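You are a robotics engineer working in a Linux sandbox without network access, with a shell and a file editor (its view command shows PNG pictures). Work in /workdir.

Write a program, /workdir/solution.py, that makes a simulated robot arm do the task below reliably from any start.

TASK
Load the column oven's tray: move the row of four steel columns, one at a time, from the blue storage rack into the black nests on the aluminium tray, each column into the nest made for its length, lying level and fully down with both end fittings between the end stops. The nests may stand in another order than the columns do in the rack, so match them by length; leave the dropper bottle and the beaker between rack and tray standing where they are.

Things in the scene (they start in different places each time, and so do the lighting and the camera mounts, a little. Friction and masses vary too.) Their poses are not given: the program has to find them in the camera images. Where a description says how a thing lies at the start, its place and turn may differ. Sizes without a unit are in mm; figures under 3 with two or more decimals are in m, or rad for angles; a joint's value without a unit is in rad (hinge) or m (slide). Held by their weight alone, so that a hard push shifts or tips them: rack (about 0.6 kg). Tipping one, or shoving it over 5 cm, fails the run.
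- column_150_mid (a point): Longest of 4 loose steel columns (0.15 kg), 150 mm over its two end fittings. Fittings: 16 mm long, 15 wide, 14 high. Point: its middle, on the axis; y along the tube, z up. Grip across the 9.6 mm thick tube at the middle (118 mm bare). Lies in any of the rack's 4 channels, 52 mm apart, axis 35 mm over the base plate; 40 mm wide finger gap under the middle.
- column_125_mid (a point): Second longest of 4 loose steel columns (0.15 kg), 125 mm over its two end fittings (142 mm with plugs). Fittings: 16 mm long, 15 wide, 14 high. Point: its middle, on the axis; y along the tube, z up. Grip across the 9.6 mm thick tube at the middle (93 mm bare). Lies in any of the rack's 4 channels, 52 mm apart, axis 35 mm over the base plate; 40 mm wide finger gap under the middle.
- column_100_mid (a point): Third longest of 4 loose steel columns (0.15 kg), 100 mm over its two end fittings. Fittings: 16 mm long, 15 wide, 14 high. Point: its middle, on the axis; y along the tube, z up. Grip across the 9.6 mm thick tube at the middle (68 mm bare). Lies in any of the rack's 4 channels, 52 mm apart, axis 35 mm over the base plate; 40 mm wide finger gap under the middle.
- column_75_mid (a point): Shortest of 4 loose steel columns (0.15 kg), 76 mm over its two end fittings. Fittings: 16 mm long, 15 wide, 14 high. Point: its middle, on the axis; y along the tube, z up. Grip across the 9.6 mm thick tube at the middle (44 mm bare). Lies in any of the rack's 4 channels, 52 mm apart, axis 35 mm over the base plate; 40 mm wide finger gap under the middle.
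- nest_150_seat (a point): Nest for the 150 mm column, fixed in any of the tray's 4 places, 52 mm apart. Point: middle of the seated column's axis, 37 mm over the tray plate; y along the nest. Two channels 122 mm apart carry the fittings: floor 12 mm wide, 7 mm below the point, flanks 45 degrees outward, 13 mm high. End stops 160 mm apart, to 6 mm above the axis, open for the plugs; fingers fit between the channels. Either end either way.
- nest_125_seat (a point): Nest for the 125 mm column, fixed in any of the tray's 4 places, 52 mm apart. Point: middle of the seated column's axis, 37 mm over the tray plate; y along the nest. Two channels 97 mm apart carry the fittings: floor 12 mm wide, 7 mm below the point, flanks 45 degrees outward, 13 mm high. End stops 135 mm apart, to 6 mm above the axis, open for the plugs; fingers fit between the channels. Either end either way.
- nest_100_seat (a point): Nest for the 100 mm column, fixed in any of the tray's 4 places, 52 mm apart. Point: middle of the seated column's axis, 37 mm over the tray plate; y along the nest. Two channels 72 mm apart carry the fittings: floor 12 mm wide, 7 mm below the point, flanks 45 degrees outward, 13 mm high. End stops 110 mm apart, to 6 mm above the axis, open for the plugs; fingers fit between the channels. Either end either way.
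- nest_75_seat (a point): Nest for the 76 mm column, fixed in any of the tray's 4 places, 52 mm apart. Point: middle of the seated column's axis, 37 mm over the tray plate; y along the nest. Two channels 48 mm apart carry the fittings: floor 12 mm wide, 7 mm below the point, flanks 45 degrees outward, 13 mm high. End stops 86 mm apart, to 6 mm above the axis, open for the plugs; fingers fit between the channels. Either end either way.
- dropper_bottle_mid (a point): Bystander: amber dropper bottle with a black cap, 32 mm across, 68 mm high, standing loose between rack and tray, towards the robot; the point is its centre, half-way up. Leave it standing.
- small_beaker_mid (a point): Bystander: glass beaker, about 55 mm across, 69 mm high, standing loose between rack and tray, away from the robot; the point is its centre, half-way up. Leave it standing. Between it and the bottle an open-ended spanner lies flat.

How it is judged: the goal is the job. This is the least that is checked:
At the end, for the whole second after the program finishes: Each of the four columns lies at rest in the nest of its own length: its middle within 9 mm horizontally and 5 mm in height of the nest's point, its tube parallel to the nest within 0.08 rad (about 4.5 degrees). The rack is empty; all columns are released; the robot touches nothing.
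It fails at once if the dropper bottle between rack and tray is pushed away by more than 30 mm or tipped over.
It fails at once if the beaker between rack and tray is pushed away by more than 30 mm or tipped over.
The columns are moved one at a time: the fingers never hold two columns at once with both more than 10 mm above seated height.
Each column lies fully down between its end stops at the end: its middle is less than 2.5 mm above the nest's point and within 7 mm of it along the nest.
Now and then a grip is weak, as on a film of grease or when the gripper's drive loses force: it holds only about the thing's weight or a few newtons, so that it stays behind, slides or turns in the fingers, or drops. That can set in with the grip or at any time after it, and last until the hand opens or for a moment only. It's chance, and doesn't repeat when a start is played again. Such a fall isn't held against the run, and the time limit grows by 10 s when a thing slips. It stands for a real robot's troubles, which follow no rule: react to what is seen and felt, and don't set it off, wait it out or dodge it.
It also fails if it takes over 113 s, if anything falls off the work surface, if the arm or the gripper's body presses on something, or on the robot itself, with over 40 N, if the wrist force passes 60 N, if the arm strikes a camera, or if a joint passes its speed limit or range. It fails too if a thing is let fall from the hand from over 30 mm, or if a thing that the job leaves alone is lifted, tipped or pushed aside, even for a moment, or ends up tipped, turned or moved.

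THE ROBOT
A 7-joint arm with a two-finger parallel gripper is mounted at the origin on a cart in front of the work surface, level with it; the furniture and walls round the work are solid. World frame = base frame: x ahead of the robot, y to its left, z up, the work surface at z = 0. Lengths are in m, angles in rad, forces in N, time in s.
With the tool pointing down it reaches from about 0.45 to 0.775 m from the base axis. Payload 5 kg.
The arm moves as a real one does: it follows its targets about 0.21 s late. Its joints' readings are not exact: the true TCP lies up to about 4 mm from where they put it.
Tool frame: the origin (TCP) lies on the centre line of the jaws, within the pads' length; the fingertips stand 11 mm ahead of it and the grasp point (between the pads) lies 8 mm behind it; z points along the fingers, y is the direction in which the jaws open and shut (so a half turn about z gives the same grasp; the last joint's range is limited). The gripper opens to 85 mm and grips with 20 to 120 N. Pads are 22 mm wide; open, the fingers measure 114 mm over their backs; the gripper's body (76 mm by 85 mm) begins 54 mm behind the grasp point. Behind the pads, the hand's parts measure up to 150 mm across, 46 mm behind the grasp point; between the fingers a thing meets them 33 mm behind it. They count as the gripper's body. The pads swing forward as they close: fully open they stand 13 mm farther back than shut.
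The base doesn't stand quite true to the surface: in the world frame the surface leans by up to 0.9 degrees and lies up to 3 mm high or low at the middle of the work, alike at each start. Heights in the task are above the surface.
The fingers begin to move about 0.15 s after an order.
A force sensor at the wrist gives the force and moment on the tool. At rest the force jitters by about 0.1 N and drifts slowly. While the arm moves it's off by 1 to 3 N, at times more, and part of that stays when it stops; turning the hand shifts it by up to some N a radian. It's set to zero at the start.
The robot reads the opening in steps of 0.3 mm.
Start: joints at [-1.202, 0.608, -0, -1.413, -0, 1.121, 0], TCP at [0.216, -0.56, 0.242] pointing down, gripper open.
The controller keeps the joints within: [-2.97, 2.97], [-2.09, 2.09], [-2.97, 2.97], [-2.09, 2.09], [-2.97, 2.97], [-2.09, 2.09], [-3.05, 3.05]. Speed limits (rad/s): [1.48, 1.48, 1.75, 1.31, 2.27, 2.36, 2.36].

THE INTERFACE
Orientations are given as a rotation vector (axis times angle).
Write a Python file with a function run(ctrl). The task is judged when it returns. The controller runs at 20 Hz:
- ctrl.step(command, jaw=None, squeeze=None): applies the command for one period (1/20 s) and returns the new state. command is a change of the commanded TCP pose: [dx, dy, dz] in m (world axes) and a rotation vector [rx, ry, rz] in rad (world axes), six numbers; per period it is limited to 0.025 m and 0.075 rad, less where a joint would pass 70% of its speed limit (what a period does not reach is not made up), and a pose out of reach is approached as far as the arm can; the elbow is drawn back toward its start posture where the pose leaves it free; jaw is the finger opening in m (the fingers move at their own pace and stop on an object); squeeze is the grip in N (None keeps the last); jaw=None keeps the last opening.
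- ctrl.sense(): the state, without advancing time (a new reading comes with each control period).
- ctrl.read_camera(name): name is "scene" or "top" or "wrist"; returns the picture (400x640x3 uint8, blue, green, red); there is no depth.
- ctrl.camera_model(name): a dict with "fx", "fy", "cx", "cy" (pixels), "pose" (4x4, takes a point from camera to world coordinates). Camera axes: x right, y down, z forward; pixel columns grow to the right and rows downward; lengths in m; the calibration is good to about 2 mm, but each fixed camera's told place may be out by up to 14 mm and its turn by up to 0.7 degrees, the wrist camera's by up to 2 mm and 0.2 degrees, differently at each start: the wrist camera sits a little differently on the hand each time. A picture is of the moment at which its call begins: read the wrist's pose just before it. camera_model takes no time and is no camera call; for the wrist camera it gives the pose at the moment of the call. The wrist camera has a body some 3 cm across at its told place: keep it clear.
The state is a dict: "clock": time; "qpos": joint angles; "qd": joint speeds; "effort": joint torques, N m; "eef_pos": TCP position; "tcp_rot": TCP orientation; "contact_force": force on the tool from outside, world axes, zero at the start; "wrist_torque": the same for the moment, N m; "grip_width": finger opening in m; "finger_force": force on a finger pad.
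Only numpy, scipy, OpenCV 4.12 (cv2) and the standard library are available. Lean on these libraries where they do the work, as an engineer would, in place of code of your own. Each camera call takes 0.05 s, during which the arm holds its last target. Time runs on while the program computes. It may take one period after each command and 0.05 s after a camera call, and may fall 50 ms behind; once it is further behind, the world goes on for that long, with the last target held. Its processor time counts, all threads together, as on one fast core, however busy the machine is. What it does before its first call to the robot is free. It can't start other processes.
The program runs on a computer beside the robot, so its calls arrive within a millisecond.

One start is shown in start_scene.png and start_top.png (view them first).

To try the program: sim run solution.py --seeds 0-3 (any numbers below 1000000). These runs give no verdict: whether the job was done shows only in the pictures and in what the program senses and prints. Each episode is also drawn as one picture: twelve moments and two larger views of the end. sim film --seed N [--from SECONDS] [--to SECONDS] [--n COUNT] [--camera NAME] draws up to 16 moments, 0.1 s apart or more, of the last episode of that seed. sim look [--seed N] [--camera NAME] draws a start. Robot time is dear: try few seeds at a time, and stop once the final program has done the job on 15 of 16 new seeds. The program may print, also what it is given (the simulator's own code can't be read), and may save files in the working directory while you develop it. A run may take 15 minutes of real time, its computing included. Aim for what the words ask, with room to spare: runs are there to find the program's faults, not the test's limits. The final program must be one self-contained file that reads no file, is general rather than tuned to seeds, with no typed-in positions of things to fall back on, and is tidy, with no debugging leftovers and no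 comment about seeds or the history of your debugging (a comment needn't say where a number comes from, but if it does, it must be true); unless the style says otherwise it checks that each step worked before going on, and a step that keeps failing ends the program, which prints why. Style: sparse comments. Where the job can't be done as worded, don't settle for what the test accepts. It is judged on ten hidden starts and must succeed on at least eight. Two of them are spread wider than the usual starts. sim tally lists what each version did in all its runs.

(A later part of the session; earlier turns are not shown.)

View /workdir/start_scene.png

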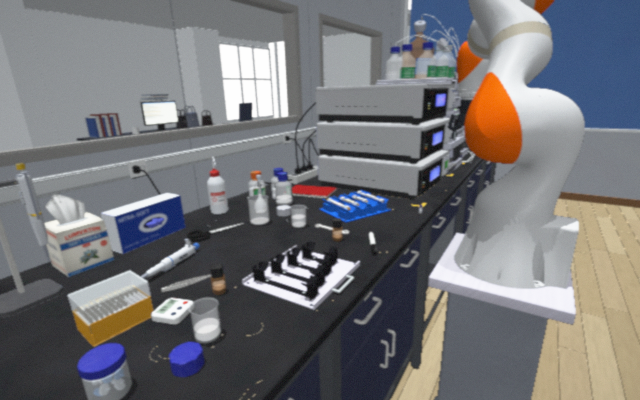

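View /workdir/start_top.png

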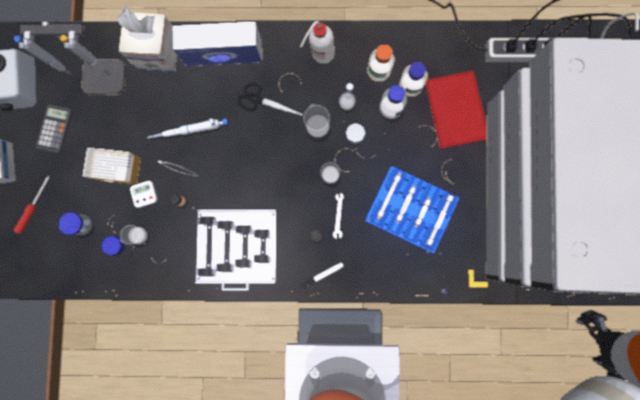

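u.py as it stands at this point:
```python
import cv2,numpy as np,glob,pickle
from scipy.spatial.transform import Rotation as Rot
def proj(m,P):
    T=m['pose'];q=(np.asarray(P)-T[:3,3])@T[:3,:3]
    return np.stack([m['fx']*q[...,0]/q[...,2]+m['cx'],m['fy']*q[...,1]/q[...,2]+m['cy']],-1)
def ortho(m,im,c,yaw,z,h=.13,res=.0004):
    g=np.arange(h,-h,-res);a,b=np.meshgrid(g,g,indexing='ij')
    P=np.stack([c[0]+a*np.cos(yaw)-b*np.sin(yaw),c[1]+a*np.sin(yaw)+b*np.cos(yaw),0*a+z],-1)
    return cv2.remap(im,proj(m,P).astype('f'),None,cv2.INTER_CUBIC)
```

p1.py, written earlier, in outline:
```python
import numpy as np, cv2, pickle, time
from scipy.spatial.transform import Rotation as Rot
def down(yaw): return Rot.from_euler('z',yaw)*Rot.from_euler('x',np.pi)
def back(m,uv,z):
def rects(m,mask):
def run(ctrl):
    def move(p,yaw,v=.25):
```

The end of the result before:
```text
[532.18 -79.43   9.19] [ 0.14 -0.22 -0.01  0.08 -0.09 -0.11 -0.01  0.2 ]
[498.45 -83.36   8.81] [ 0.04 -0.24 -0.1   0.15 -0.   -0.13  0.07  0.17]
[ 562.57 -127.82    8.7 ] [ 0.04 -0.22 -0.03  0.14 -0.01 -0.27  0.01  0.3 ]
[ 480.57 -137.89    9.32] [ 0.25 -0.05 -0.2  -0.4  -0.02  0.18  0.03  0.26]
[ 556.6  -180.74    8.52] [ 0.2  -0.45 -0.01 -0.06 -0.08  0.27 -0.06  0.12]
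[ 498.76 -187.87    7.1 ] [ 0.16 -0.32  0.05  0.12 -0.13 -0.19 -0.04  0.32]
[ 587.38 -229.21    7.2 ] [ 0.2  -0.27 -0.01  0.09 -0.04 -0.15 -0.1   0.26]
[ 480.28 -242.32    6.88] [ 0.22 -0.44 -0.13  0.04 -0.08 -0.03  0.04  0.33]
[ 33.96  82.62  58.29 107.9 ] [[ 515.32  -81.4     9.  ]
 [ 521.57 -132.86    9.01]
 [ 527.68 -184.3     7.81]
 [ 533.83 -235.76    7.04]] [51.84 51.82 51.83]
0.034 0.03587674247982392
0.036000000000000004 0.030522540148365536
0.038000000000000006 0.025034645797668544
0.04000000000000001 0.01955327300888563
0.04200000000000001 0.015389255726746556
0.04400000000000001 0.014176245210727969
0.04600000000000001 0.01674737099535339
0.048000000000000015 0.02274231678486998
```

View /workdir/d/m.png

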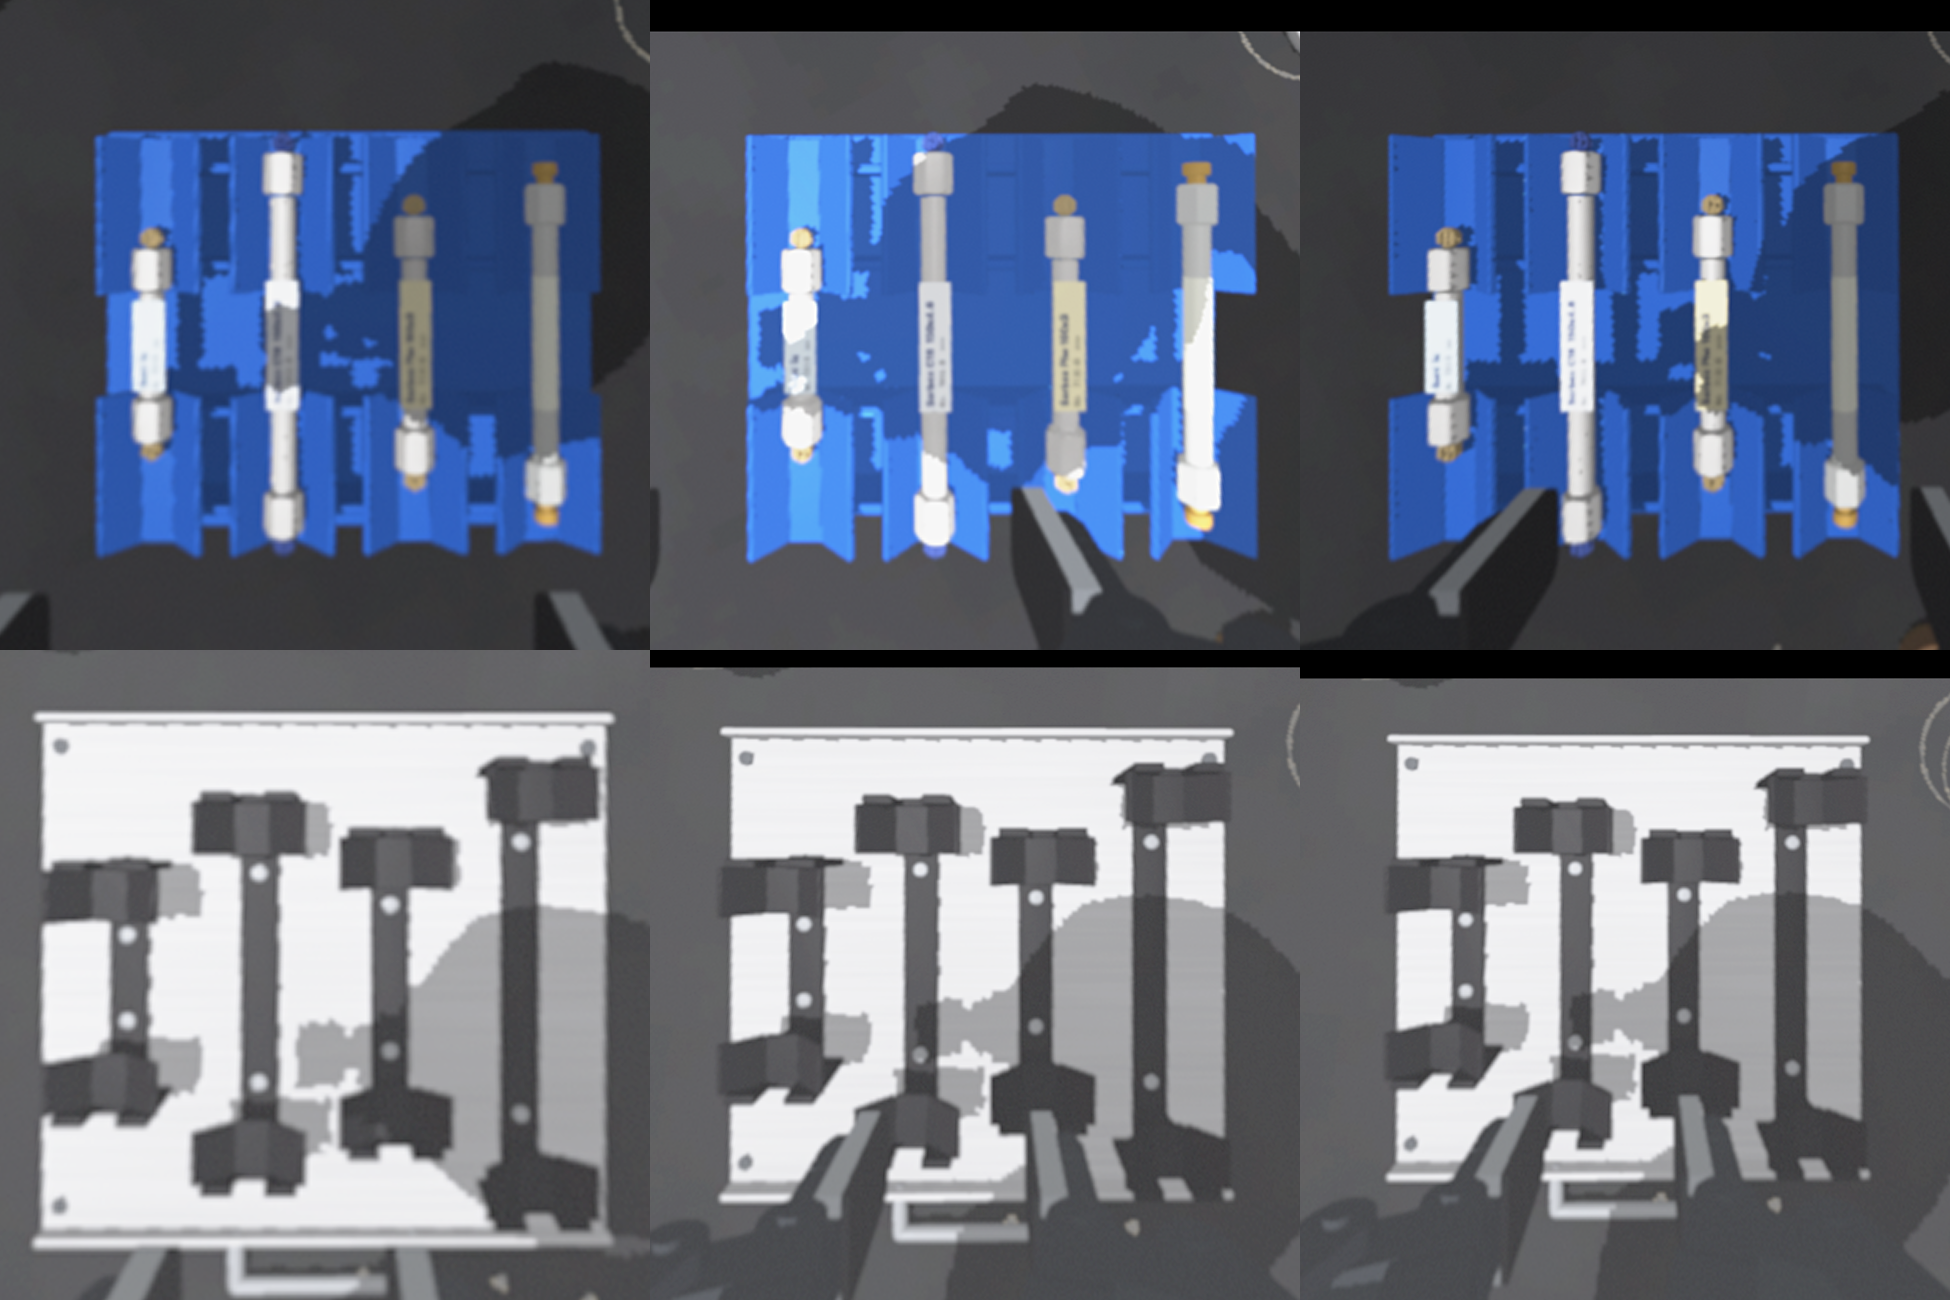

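```bash
cd /workdir; for s in $(seq 7 30); do sim look --seed $s --camera top >/dev/null; done; cat > a2.py <<'E'
from u import *
from p1 import back
np.set_printoptions(precision=3,suppress=True,linewidth=150)
d=pickle.load(open(sorted(glob.glob('d/p1*'))[-1],'rb'))
print(back(d[6][1],[[595,0],[473,320]],0),back(d[0][1],[[484,110],[484,280]],0))
I=[cv2.putText(cv2.imread('pics/look_%d.png'%i)[90:320,140:540].copy(),str(i),(5,20),0,.7,(0,255,0),2) for i in range(7,31)]
cv2.imwrite('d/m.png',np.vstack([np.hstack(I[i:i+4]) for i in range(0,24,4)]))
O=[]
for i in (1,2,3,4):
    im=d[i][2];b,g,r=cv2.split(cv2.GaussianBlur(im.astype('f'),(0,0),1))
    p=(.655*r+.345*b-g)/(b+20);o=(r-b)/(r+20);o2=(r-g)/(r+20)
    O.append(np.hstack([im]+[cv2.cvtColor(np.clip(x*255,0,255).astype('u1'),8) for x in (p*6,o*2,o2*5)])[30:330].reshape(300,4,640,3)[:,:,80:540].reshape(300,-1,3))
cv2.imwrite('d/w.png',np.vstack(O))
E
python3 a2.py
```

View /workdir/d/m.png

View /workdir/d/w.png

```text
[[ 0.72  -0.43   0.   ]
 [ 0.322 -0.419  0.   ]] [[ 0.854 -0.426  0.   ]
 [ 0.355 -0.406  0.   ]]
```

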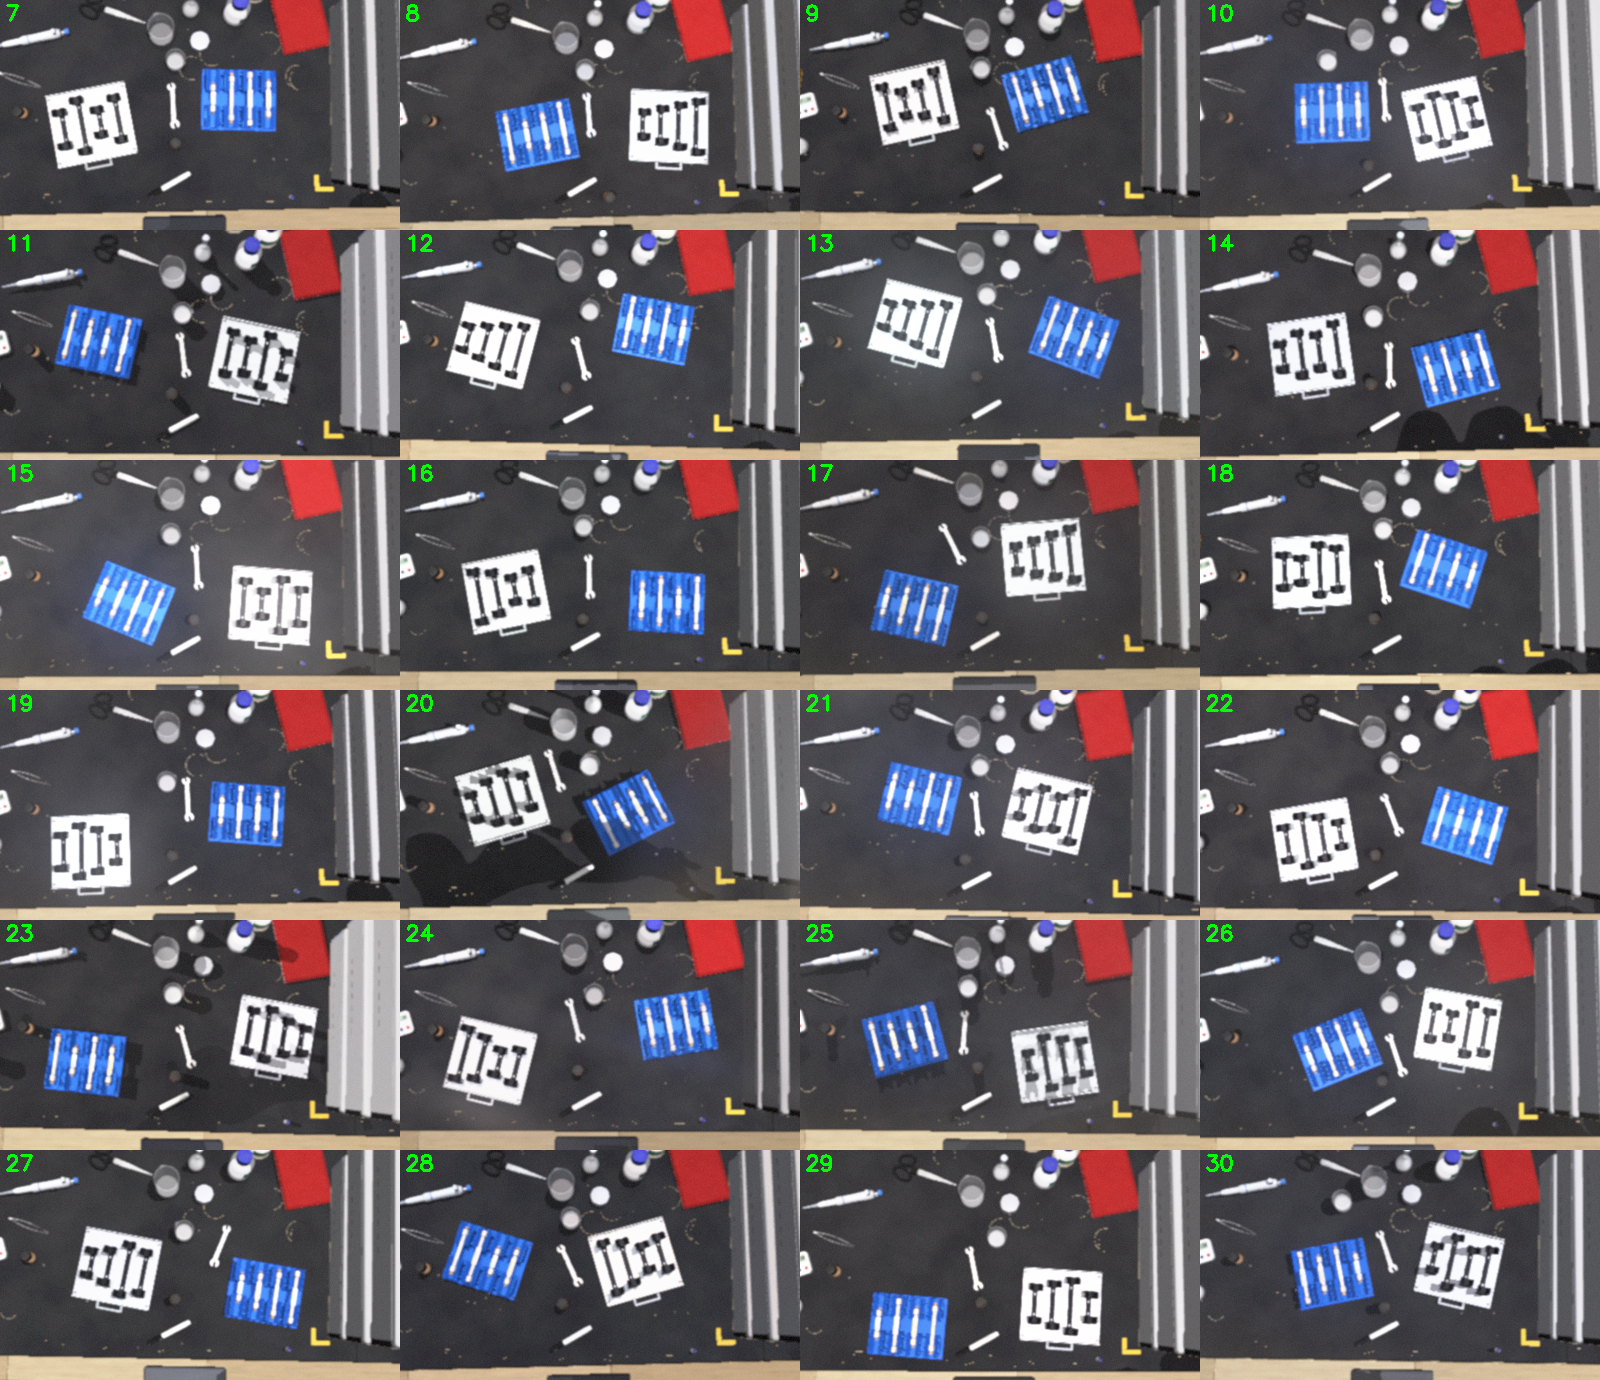

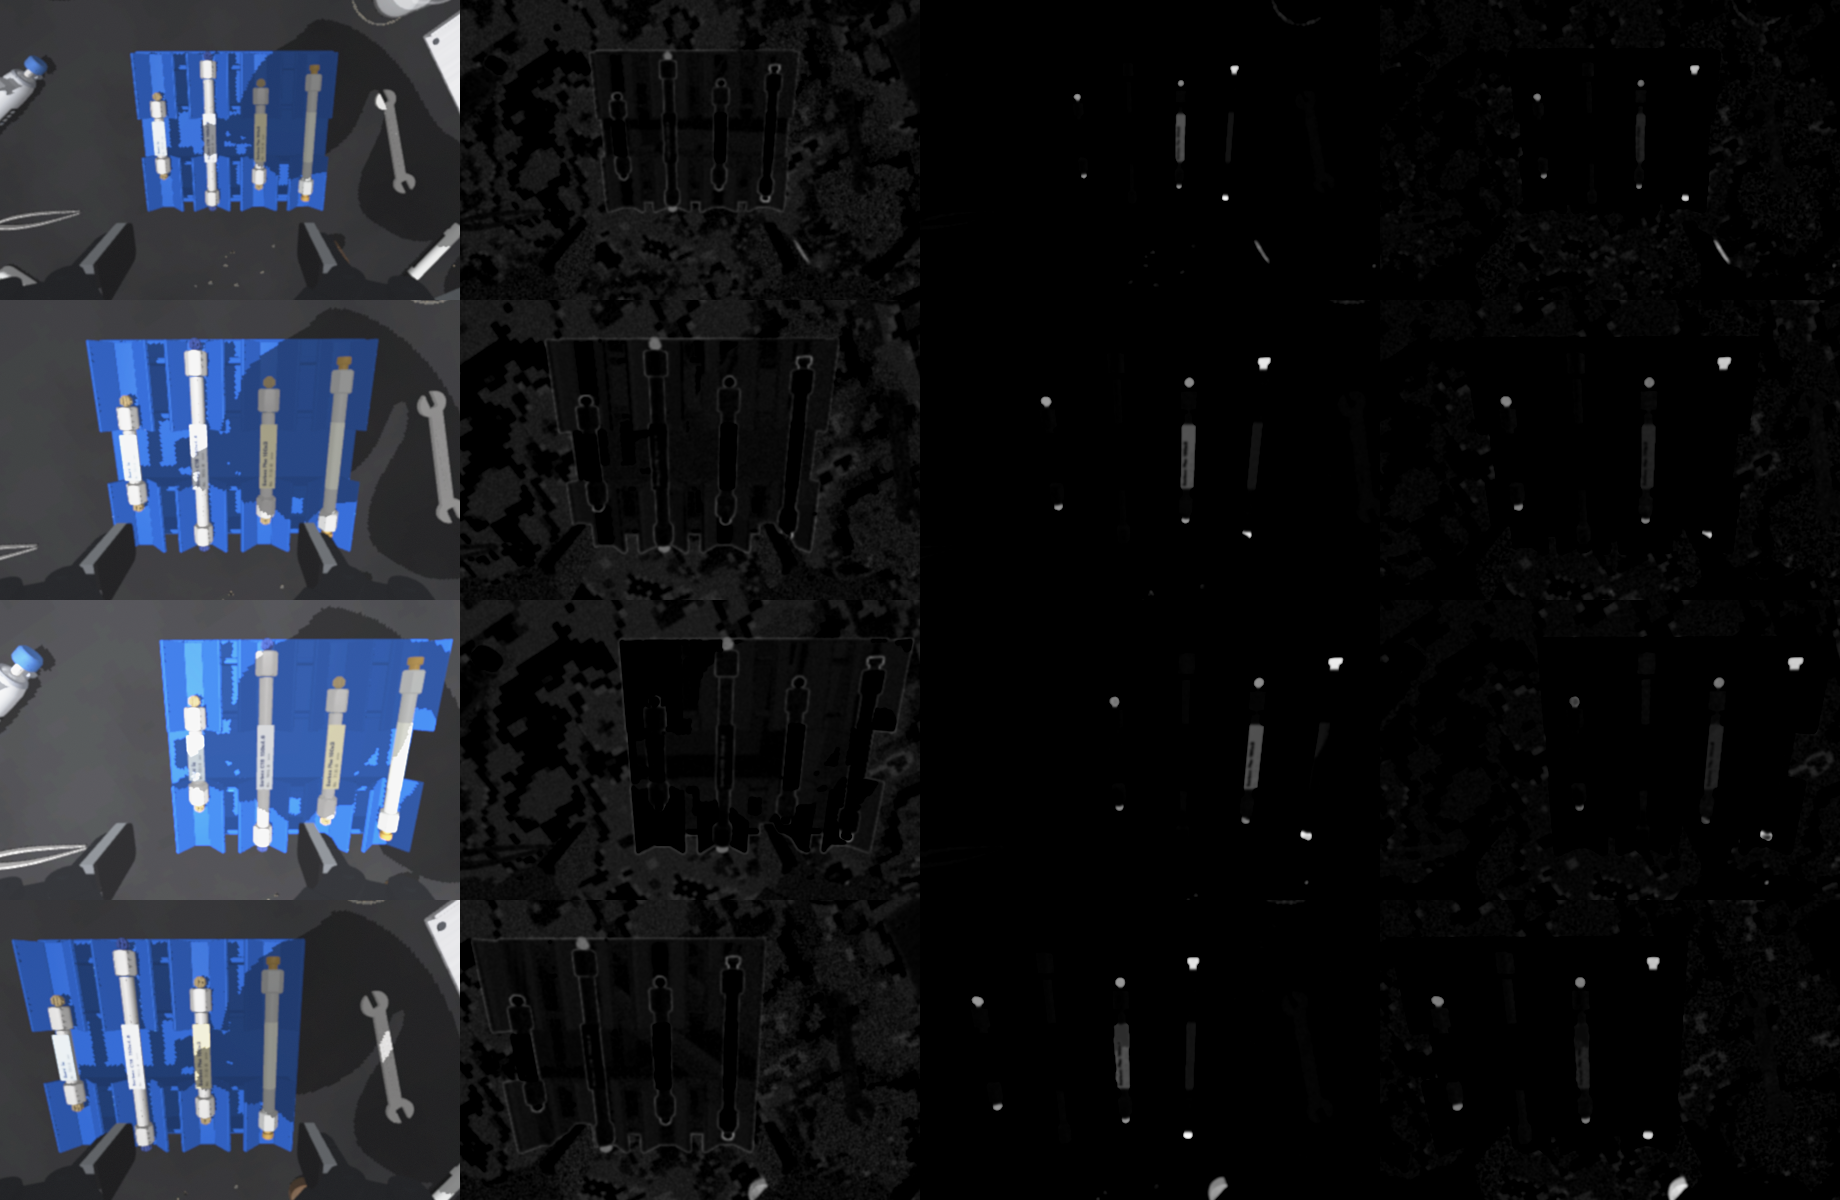

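```bash
cd /workdir; cat > solution.py <<'E'
"""Move four HPLC columns from the blue rack into the matching nests of the oven tray.

The top camera finds rack and tray roughly. Pairs of wrist pictures then give each nest
(by its two screws) and each column (by its two plugs).
"""
from dataclasses import dataclass
from itertools import combinations, permutations, product

import cv2
import numpy as np
from scipy.ndimage import uniform_filter1d
from scipy.optimize import least_squares
from scipy.spatial import cKDTree
from scipy.spatial.transform import Rotation, Slerp

LENGTHS = (0.150, 0.125, 0.100, 0.076)
SLOTS = 0.052 * (np.arange(4) - 1.5)
TUBE = 0.0096
PLUG_SPAN = 0.010        # plug spacing minus column length
SCREW_SPAN = -0.042      # screw spacing minus column length
SCREW_HEIGHT = 0.008
SEAT_OVER_SCREWS = 0.033
UP = np.array([0.0, 0.0, 1.0])

DT = 0.05
SPEED, RADIAL_SPEED, TURN_SPEED = 0.28, 0.16, 1.0
MIN_REACH, MAX_REACH = 0.42, 0.76
VIEW_HEIGHT, VIEW_SETBACK = 0.18, 0.058
CARRY_HEIGHT = 0.105
GRASP_DEPTH = 0.008
OPENING, SQUEEZE = 0.030, 50.0


class Failure(Exception):
    pass


def unit(v):
    return v / np.linalg.norm(v, axis=-1, keepdims=True)


def heading(yaw):
    return np.array([np.cos(yaw), np.sin(yaw), 0.0])


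def hand_along(axis, roll=0.0):
    """Downward tool orientation with its x along the axis, rolled about it."""
    y = unit(np.cross(axis, UP))
    frame = Rotation.from_matrix(np.column_stack([axis, y, np.cross(axis, y)]))
    return frame * Rotation.from_euler("x", roll)


@dataclass
class Rod:
    """A column, or the place of a seated one."""
    length: float
    mid: np.ndarray
    axis: np.ndarray

    @property
    def name(self):
        return f"{self.length * 1000:.0f} mm column"


# ---------------------------------------------------------------- vision

class View:
    def __init__(self, model, image):
        self.image = image
        self.focal = np.array([model["fx"], model["fy"]])
        self.centre = np.array([model["cx"], model["cy"]])
        pose = np.array(model["pose"])
        self.rot, self.origin = pose[:3, :3], pose[:3, 3]

    def project(self, points):
        local = (points - self.origin) @ self.rot
        return self.centre + self.focal * local[..., :2] / local[..., 2:]

    def rays(self, pixels):
        flat = (np.reshape(pixels, (-1, 2)) - self.centre) / self.focal
        return unit(np.c_[flat, np.ones(len(flat))] @ self.rot.T)

    def on_plane(self, pixels, height):
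        rays = self.rays(pixels)
        return self.origin + rays * (height - self.origin[2]) / rays[:, 2:]

    def colours(self, points):
        pixels = self.project(points).astype(np.float32)[None]
        return cv2.remap(self.image, pixels, None, cv2.INTER_LINEAR)[0].astype(float)


def disc(size):
    return cv2.getStructuringElement(cv2.MORPH_ELLIPSE, (size, size))


def spots(mask, smallest, largest):
    """Centres of the mask's compact blobs within an area range."""
    _, _, stats, centres = cv2.connectedComponentsWithStats(mask.astype(np.uint8))
    area, extent = stats[:, 4], stats[:, 2:4].max(axis=1)
    return centres[(area >= smallest) & (area <= largest) & (area > 0.25 * extent ** 2)]


def screw_spots(view):
    grey = cv2.cvtColor(view.image, cv2.COLOR_BGR2GRAY).astype(np.float32)
    grey = cv2.GaussianBlur(grey, (0, 0), 0.7)
    ground = cv2.morphologyEx(grey, cv2.MORPH_OPEN, disc(11))
    peak = cv2.dilate(grey, disc(7))
    return spots((peak > 1.6 * ground + 8) & (2 * grey > peak + ground), 8, 70)


def plug_mask(view, violet):
    image = cv2.GaussianBlur(view.image.astype(np.float32), (0, 0), 0.6)
    if violet:
        # In linear light this mix is near zero for steel, the rack's blue and their blends.
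        b, g, r = cv2.split((image / 255) ** 2.2)
        mask = (0.83 * r + 0.17 * b - g > 0.04 * b + 0.001) & (b > 2.0 * g) & (b > 1.5 * r)
    else:
        b, g, r = cv2.split(image)
        mask = (r - b > 0.2 * (r + 20)) & ((r - g > 0.05 * (r + 20)) | (r > 245))
    return cv2.morphologyEx(mask.astype(np.uint8), cv2.MORPH_OPEN, disc(3))


def has_violet_plugs(length):
    return length == LENGTHS[0]


def find_plate(view, masks, size, name):
    """Centre and heading of the blob most like a rectangle of this size within reach."""
    found = []
    for mask in masks:
        for outline in cv2.findContours(mask, cv2.RETR_LIST, cv2.CHAIN_APPROX_SIMPLE)[0]:
            if len(outline) < 4 or cv2.contourArea(outline) < 1000:
                continue
            points = view.on_plane(outline, 0.015)[:, :2].astype(np.float32)
            centre, sides, angle = cv2.minAreaRect(points)
            misfit = np.abs(np.sort(sides) - np.sort(size)).max()
            if misfit < 0.05 and centre[0] > 0.3 and np.hypot(*centre) < 0.85:
                found.append((misfit, centre, np.radians((angle + 45) % 90 - 45)))
    if not found:
        raise Failure(f"the {name} is not in the top picture")
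    _, centre, yaw = min(found)
    return np.array([*centre, 0.0]), heading(yaw)


def find_rack_and_tray(view):
    hsv = cv2.cvtColor(view.image, cv2.COLOR_BGR2HSV)
    blue = [cv2.morphologyEx(cv2.inRange(hsv, (98, s, 60), (118, 255, 255)),
                             cv2.MORPH_CLOSE, disc(9)) for s in (110, 140)]
    bright = [cv2.morphologyEx(cv2.inRange(hsv, (0, 0, v), (180, 60, 255)),
                               cv2.MORPH_OPEN, np.ones((k, k), np.uint8))
              for v in (100, 130, 160, 190) for k in (3, 5)]
    return (find_plate(view, blue, (0.165, 0.21), "rack"),
            find_plate(view, bright, (0.21, 0.225), "tray"))


def find_nests(views, axis):
    """Fit the pattern of eight screws; returns the nests by length, or None."""
    seen = [screw_spots(view) for view in views]
    points = triangulate(views, seen)
    points = points[np.abs(points[:, 2] - SCREW_HEIGHT) < 0.02]
    if len(points) < 2:
        return None
    trees = [cKDTree(pixels) for pixels in seen]

    def mids(pose):
        return pose[:3] + np.outer(SLOTS, np.cross(UP, heading(pose[3])) + pose[4] * UP)

    def errors(pose, order):
        half = np.outer(np.array(order) + SCREW_SPAN, heading(pose[3])) / 2
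        screws = np.vstack([mids(pose) + half, mids(pose) - half])
        pixels = [view.project(screws) for view in views]
        return np.array([p - tree.data[tree.query(p)[1]]
                         for p, tree in zip(pixels, trees) if tree.n])

    guesses = []
    for a, b in permutations(points, 2):
        span = np.linalg.norm(a - b)
        length = min(LENGTHS, key=lambda n: abs(n + SCREW_SPAN - span))
        if abs(length + SCREW_SPAN - span) < 0.004 and unit(a - b) @ axis > 0.97:
            yaw = np.arctan2(a[1] - b[1], a[0] - b[0])
            for order in permutations(LENGTHS):
                centre = (a + b) / 2 - SLOTS[order.index(length)] * heading(yaw + np.pi / 2)
                guesses.append((np.r_[centre, yaw, 0.0], order))
    if not guesses:
        return None
    pose, order = min(guesses, key=lambda g: np.linalg.norm(errors(*g), axis=2).clip(0, 5).sum())
    pose = least_squares(lambda p: errors(p, order).ravel(), pose, loss="cauchy",
                         x_scale=[1e-3, 1e-3, 1e-3, 1e-2, 1e-2]).x
    hits = np.linalg.norm(errors(pose, order), axis=2) < 1.5
    if hits.any(axis=0).sum() < 7 or hits.sum() < 11:
        return None
    return {length: Rod(length, mid + SEAT_OVER_SCREWS * UP, heading(pose[3]))
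            for length, mid in zip(order, mids(pose))}


def triangulate(views, seen):
    """Points near the bench where the rays through spots of two views meet."""
    points = []
    for (one, first), (other, second) in combinations(zip(views, seen), 2):
        base = other.origin - one.origin
        if np.linalg.norm(base) < 0.04:
            continue
        a, b = one.rays(first)[:, None], other.rays(second)[None]
        cos = np.sum(a * b, axis=2)
        sin2 = np.maximum(1 - cos ** 2, 1e-9)
        p = one.origin + a * ((a @ base - cos * (b @ base)) / sin2)[..., None]
        q = other.origin + b * ((cos * (a @ base) - b @ base) / sin2)[..., None]
        meet = (np.linalg.norm(p - q, axis=2) < 0.003) & (p[..., 2] > -0.012) & (p[..., 2] < 0.11)
        points.extend((p + q)[meet] / 2)
    points, merged = np.reshape(points, (-1, 3)), []
    while len(points):
        near = np.linalg.norm(points - points[0], axis=1) < 0.007
        merged.append(np.median(points[near], axis=0))
        points = points[~near]
    return np.reshape(merged, (-1, 3))


def steel_share(views, rod):
    """How much of the rod looks like steel, in the view that shows it best."""
    points = rod.mid + np.outer(np.linspace(-0.47, 0.47, 40) * rod.length, rod.axis)
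    shares = []
    for view in views:
        b, g, r = view.colours(points).T
        shares.append(np.mean((r > 0.7 * b) & (g > 1.3 * np.median(view.image[::8, ::8, 1]))))
    return max(shares)


def find_columns(views):
    """Columns by length: pairs of plugs the right way apart with steel between them."""
    columns = {}
    for violet in (False, True):
        plugs = triangulate(views, [spots(plug_mask(v, violet), 10, 220) for v in views])
        candidates = []
        for i, j in combinations(range(len(plugs)), 2):
            line, mid = plugs[i] - plugs[j], (plugs[i] + plugs[j]) / 2
            for length in LENGTHS:
                misfit = abs(np.linalg.norm(line) - length - PLUG_SPAN)
                if misfit < 0.006 and has_violet_plugs(length) == violet:
                    rod = Rod(length, mid, unit(line) * np.copysign(1, line[:2] @ mid[:2]))
                    share = steel_share(views, rod)
                    if share > 0.8:
                        candidates.append((share - 20 * misfit, {i, j}, rod))
        used = set()
        for _, pair, rod in sorted(candidates, key=lambda c: -c[0]):
            if rod.length not in columns and not pair & used:
                columns[rod.length] = rod
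                used |= pair
    return columns


def is_seated(column, nest):
    offset = hand_along(nest.axis).inv().apply(column.mid - nest.mid)
    return (np.all(np.abs(offset) < (0.006, 0.004, 0.003))
            and np.linalg.norm(np.cross(column.axis, nest.axis)) < 0.06)


# ---------------------------------------------------------------- motion

class Arm:
    def __init__(self, ctrl):
        self.ctrl = ctrl
        self.state = ctrl.sense()
        self.goal, self.goal_rot = self.pos, self.rot

    @property
    def pos(self):
        return np.array(self.state["eef_pos"])

    @property
    def rot(self):
        return Rotation.from_rotvec(self.state["tcp_rot"])

    @property
    def force(self):
        return np.array(self.state["contact_force"])

    @property
    def width(self):
        return self.state["grip_width"]

    def view(self, camera="wrist"):
        self.state = self.ctrl.sense()
        return View(self.ctrl.camera_model(camera), self.ctrl.read_camera(camera))

    def step(self, pos, rot):
        turn = (rot * self.goal_rot.inv()).as_rotvec()
        self.state = self.ctrl.step(np.r_[pos - self.goal, turn])
        self.goal, self.goal_rot = pos, rot

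    def hold(self, periods=1, **grip):
        for _ in range(periods):
            self.state = self.ctrl.step(np.zeros(6), **grip)

    def jaws(self, width):
        self.hold(4, jaw=width, squeeze=SQUEEZE)
        for _ in range(20):
            before = self.width
            self.hold()
            if abs(self.width - before) < 1e-4:
                break

    def follow(self, waypoints, speed=SPEED, stop=None):
        """Glide through (position, rotation) waypoints; False if stop() cut it short."""
        points = np.array([self.goal] + [p for p, _ in waypoints])
        rots = Rotation.concatenate([self.goal_rot] + [r for _, r in waypoints])
        spans = np.max([np.linalg.norm(np.diff(points, axis=0), axis=1) / speed,
                        np.abs(np.diff(np.hypot(*points.T[:2]))) / RADIAL_SPEED,
                        (rots[1:] * rots[:-1].inv()).magnitude() / TURN_SPEED], axis=0)
        knots = np.r_[0, np.cumsum(spans + 1e-6)]
        times = np.arange(-2 * DT, knots[-1] + 4 * DT, DT).clip(0, knots[-1])
        track = np.column_stack([np.interp(times, knots, c) for c in points.T] + [times])
        track = uniform_filter1d(track, 7, axis=0, mode="nearest")
        turns = Slerp(knots, rots)(track[:, 3].clip(0, knots[-1]))
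        for pos, rot in zip(track[:, :3], turns):
            self.step(pos, rot)
            if stop and stop():
                return False
        return True

    def settle(self, creep=0.0002):
        """Come to rest and make up any motion that the controller has dropped."""
        target = self.goal, self.goal_rot
        for _ in range(4):
            for _ in range(30):
                before = self.pos
                self.hold()
                if (np.linalg.norm(self.pos - before) < creep
                        and np.abs(self.state["qd"]).max() < 100 * creep):
                    break
            if (np.linalg.norm(self.pos - target[0]) < 3 * creep
                    and (self.rot * target[1].inv()).magnitude() < 25 * creep):
                return True
            self.hold(6)
            self.goal, self.goal_rot = self.pos, self.rot
            self.follow([target], SPEED / 2)
        return False

    def feel(self, pos, speed, limit):
        """Move straight to pos, unless the force changes by limit first; True on contact."""
        rest = self.force
        if self.follow([(pos, self.goal_rot)], speed,
                       lambda: np.linalg.norm(self.force - rest) > limit):
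            return False
        self.step(self.pos, self.goal_rot)
        return True


# ---------------------------------------------------------------- the job

def at_height(point, height):
    return np.array([point[0], point[1], height])


class Job:
    def __init__(self, ctrl):
        self.arm = Arm(ctrl)
        self.rack, self.tray = find_rack_and_tray(self.arm.view("top"))
        self.nests, self.columns = {}, {}

    def swing_in(self):
        """Draw the hand in towards the base, so that it swings clear of the instruments."""
        start = np.arctan2(self.arm.pos[1], self.arm.pos[0])
        self.arm.hold(jaw=OPENING)
        self.arm.follow([(0.385 * heading(a) + 0.32 * UP, hand_along(heading(a)))
                         for a in np.linspace(start, np.copysign(0.5, start), 3)])

    def survey(self, centre, axis, read):
        """Take wrist pictures around a place until read(views) makes something of them."""
        inward = np.cross(UP, axis)
        inward *= np.copysign(1, inward @ ((self.rack[0] + self.tray[0]) / 2 - centre))
        places = []
        for along, across in ((0, -0.04), (0, 0.07), (0.03, 0.015), (-0.03, 0.04)):
            place = at_height(centre + (along - VIEW_SETBACK) * axis + across * inward, 0)
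            reach = np.linalg.norm(place).clip(MIN_REACH, MAX_REACH)
            places.append(reach * unit(place) + VIEW_HEIGHT * UP)
        places[:2] = sorted(places[:2], key=lambda p: np.linalg.norm(p - self.arm.goal))
        views = []
        for place in places:
            self.travel(place, hand_along(axis))
            self.arm.settle(creep=0.001)
            views.append(self.arm.view())
            if len(views) > 1 and (result := read(views)):
                return result
        return None

    def travel(self, pos, rot, stop=None):
        """Go up, across and down, passing above the bottle and the beaker."""
        arm = self.arm
        return arm.follow([(at_height(arm.goal, max(arm.goal[2], CARRY_HEIGHT)), arm.goal_rot),
                           (at_height(pos, max(pos[2], CARRY_HEIGHT)), rot),
                           (pos, rot)], stop=stop)

    def look_for(self, lengths, centre, axis):
        def read(views):
            found = find_columns(views)
            self.columns.update(found)
            return set(lengths) <= set(found)
        return self.survey(centre, axis, read)

    def transfer(self, column, nest):
        arm = self.arm
        rot = hand_along(unit(at_height(column.axis, 0)))
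        pos = column.mid - GRASP_DEPTH * UP
        self.travel(pos + 0.04 * UP, rot)
        arm.settle()
        arm.feel(pos, 0.06, 8)
        arm.settle()
        arm.jaws(0)
        arm.view()
        seat = nest.mid - GRASP_DEPTH * UP
        self.travel(seat + 0.03 * UP, hand_along(nest.axis))
        arm.settle()
        arm.view()
        arm.feel(seat - 0.006 * UP, 0.015, 4)
        arm.hold(4)
        arm.view()
        arm.jaws(OPENING)

    def run(self):
        self.swing_in()
        self.nests = self.survey(*self.tray, lambda views: find_nests(views, self.tray[1]))
        print(self.nests)
        for n in LENGTHS:
            self.look_for([n], *self.rack)
            self.transfer(self.columns[n], self.nests[n])
            self.look_for([n], *self.tray)


def run(ctrl):
    try:
        Job(ctrl).run()
    except Failure as failure:
        print(f"Stopped: {failure}")
E
cat > wrap.txt <<'E'

import pickle as _pk, time as _t, traceback as _tb
class _Log:
    def __init__(s,c): s.c=c; s.S=[]; s.V=[]; s.m=None
    def step(s,cmd,**k):
        r=s.c.step(cmd,**k); s.S.append((r,np.array(cmd),k)); return r
    def sense(s): return s.c.sense()
    def camera_model(s,n): s.m=s.c.camera_model(n); s.st=s.c.sense(); return s.m
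    def read_camera(s,n):
        im=s.c.read_camera(n); s.V.append((n,s.m,im,s.st)); return im
_run=run
def run(ctrl):
    np.set_printoptions(precision=4,suppress=True,linewidth=160)
    L=_Log(ctrl)
    try: _run(L)
    except Exception: print(_tb.format_exc())
    finally:
        f='d/r_%d.pkl'%(L.V[0][1]['pose'][0,3]*1e9%1e6); print(f); _pk.dump((L.S,L.V),open(f,'wb'))
E
python3 -c "
from u import *
import solution as S,time
np.set_printoptions(precision=4,suppress=True,linewidth=150)
d=pickle.load(open(sorted(glob.glob('d/p1*'))[-1],'rb'))
V=[S.View(x[1],x[2]) for x in d]
for i in range(1,31):
    r,t=S.find_rack_and_tray(S.View(d[0][1],cv2.imread('pics/look_%d.png'%i)));print(i,r[0][:2],round(np.degrees(np.arcsin(r[1][1]))),t[0][:2],round(np.degrees(np.arcsin(t[1][1]))))
t=time.time();print(*S.find_columns(V[3:5]).values(),sep='\n');print(time.time()-t);print(*S.find_columns(V[1:5]).values(),sep='\n')
t=time.time();print(*S.find_nests(V[8:10],S.heading(.12)).values(),sep='\n');print(time.time()-t)
"
```

```text
1 [ 0.5986 -0.058 ] 15 [0.4923 0.3235] -2
2 [0.5261 0.2365] -12 [ 0.5669 -0.1283] -13
3 [ 0.5754 -0.1376] 26 [0.4403 0.3097] -10
4 [0.5722 0.2218] -5 [ 0.4816 -0.224 ] -9
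5 [ 0.5412 -0.1023] -2 [0.5031 0.3005] -14
6 [0.567  0.2354] -6 [ 0.5002 -0.2051] -7
7 [ 0.6153 -0.1063] -1 [0.5454 0.3168] 11
8 [0.5161 0.1845] 11 [ 0.5388 -0.1915] -3
9 [ 0.6329 -0.1245] 16 [0.6069 0.252 ] 12
10 [0.5801 0.2017] 2 [ 0.5607 -0.1284] 12
11 [0.5826 0.2958] -12 [ 0.5286 -0.1508] -13
12 [ 0.6178 -0.1496] -12 [0.5711 0.3113] -14
13 [ 0.5943 -0.208 ] -21 [0.6351 0.2494] -15
14 [ 0.5048 -0.1529] 14 [0.5454 0.2611] 8
15 [0.4924 0.2079] -22 [ 0.4837 -0.1959] -5
16 [ 0.493  -0.1856] -3 [0.5245 0.2738] 11
17 [0.4794 0.2487] -13 [ 0.6226 -0.118 ] 4
18 [ 0.59   -0.1216] -19 [0.5842 0.2605] 3
19 [ 0.5459 -0.1289] -5 [0.4409 0.317 ] 2
20 [ 0.5506 -0.0765] 26 [0.5859 0.2847] 17
21 [0.591  0.2364] -13 [ 0.5534 -0.1303] -14
22 [ 0.5128 -0.18  ] -17 [0.4737 0.2509] 10
23 [0.494  0.3343] -7 [ 0.5667 -0.2076] -11
24 [ 0.6013 -0.2137] 9 [0.4988 0.319 ] -14
25 [0.5601 0.2791] 15 [ 0.4944 -0.1501] 8
26 [0.5304 0.1852] 22 [ 0.5895 -0.1618] -10
27 [ 0.4908 -0.1788] -10 [0.5615 0.2432] -11
28 [0.5861 0.3289] -17 [ 0.5815 -0.0962] 16
29 [0.3986 0.2679] -5 [ 0.4525 -0.168 ] -4
30 [0.5474 0.2008] 11 [ 0.5696 -0.1654] -14
Rod(length=0.076, mid=array([0.6596, 0.2625, 0.0413]), axis=array([ 0.8836, -0.4667, -0.037 ]))
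Rod(length=0.125, mid=array([0.5834, 0.1252, 0.0429]), axis=array([ 0.876 , -0.4823, -0.0017]))
0.2880234718322754
Rod(length=0.076, mid=array([0.6599, 0.2636, 0.0349]), axis=array([ 0.8802, -0.441 , -0.175 ]))
Rod(length=0.125, mid=array([0.5835, 0.1248, 0.0429]), axis=array([ 0.8779, -0.4789, -0.003 ]))
Rod(length=0.1, mid=array([0.609 , 0.1702, 0.0423]), axis=array([ 0.8753, -0.4834, -0.0148]))
Rod(length=0.15, mid=array([ 0.534 , -0.236 ,  0.0398]), axis=array([0.9928, 0.1199, 0.    ]))
Rod(length=0.1, mid=array([ 0.5278, -0.1843,  0.0404]), axis=array([0.9928, 0.1199, 0.    ]))
Rod(length=0.125, mid=array([ 0.5216, -0.1327,  0.0409]), axis=array([0.9928, 0.1199, 0.    ]))
Rod(length=0.076, mid=array([ 0.5153, -0.0811,  0.0415]), axis=array([0.9928, 0.1199, 0.    ]))
0.08710241317749023
```

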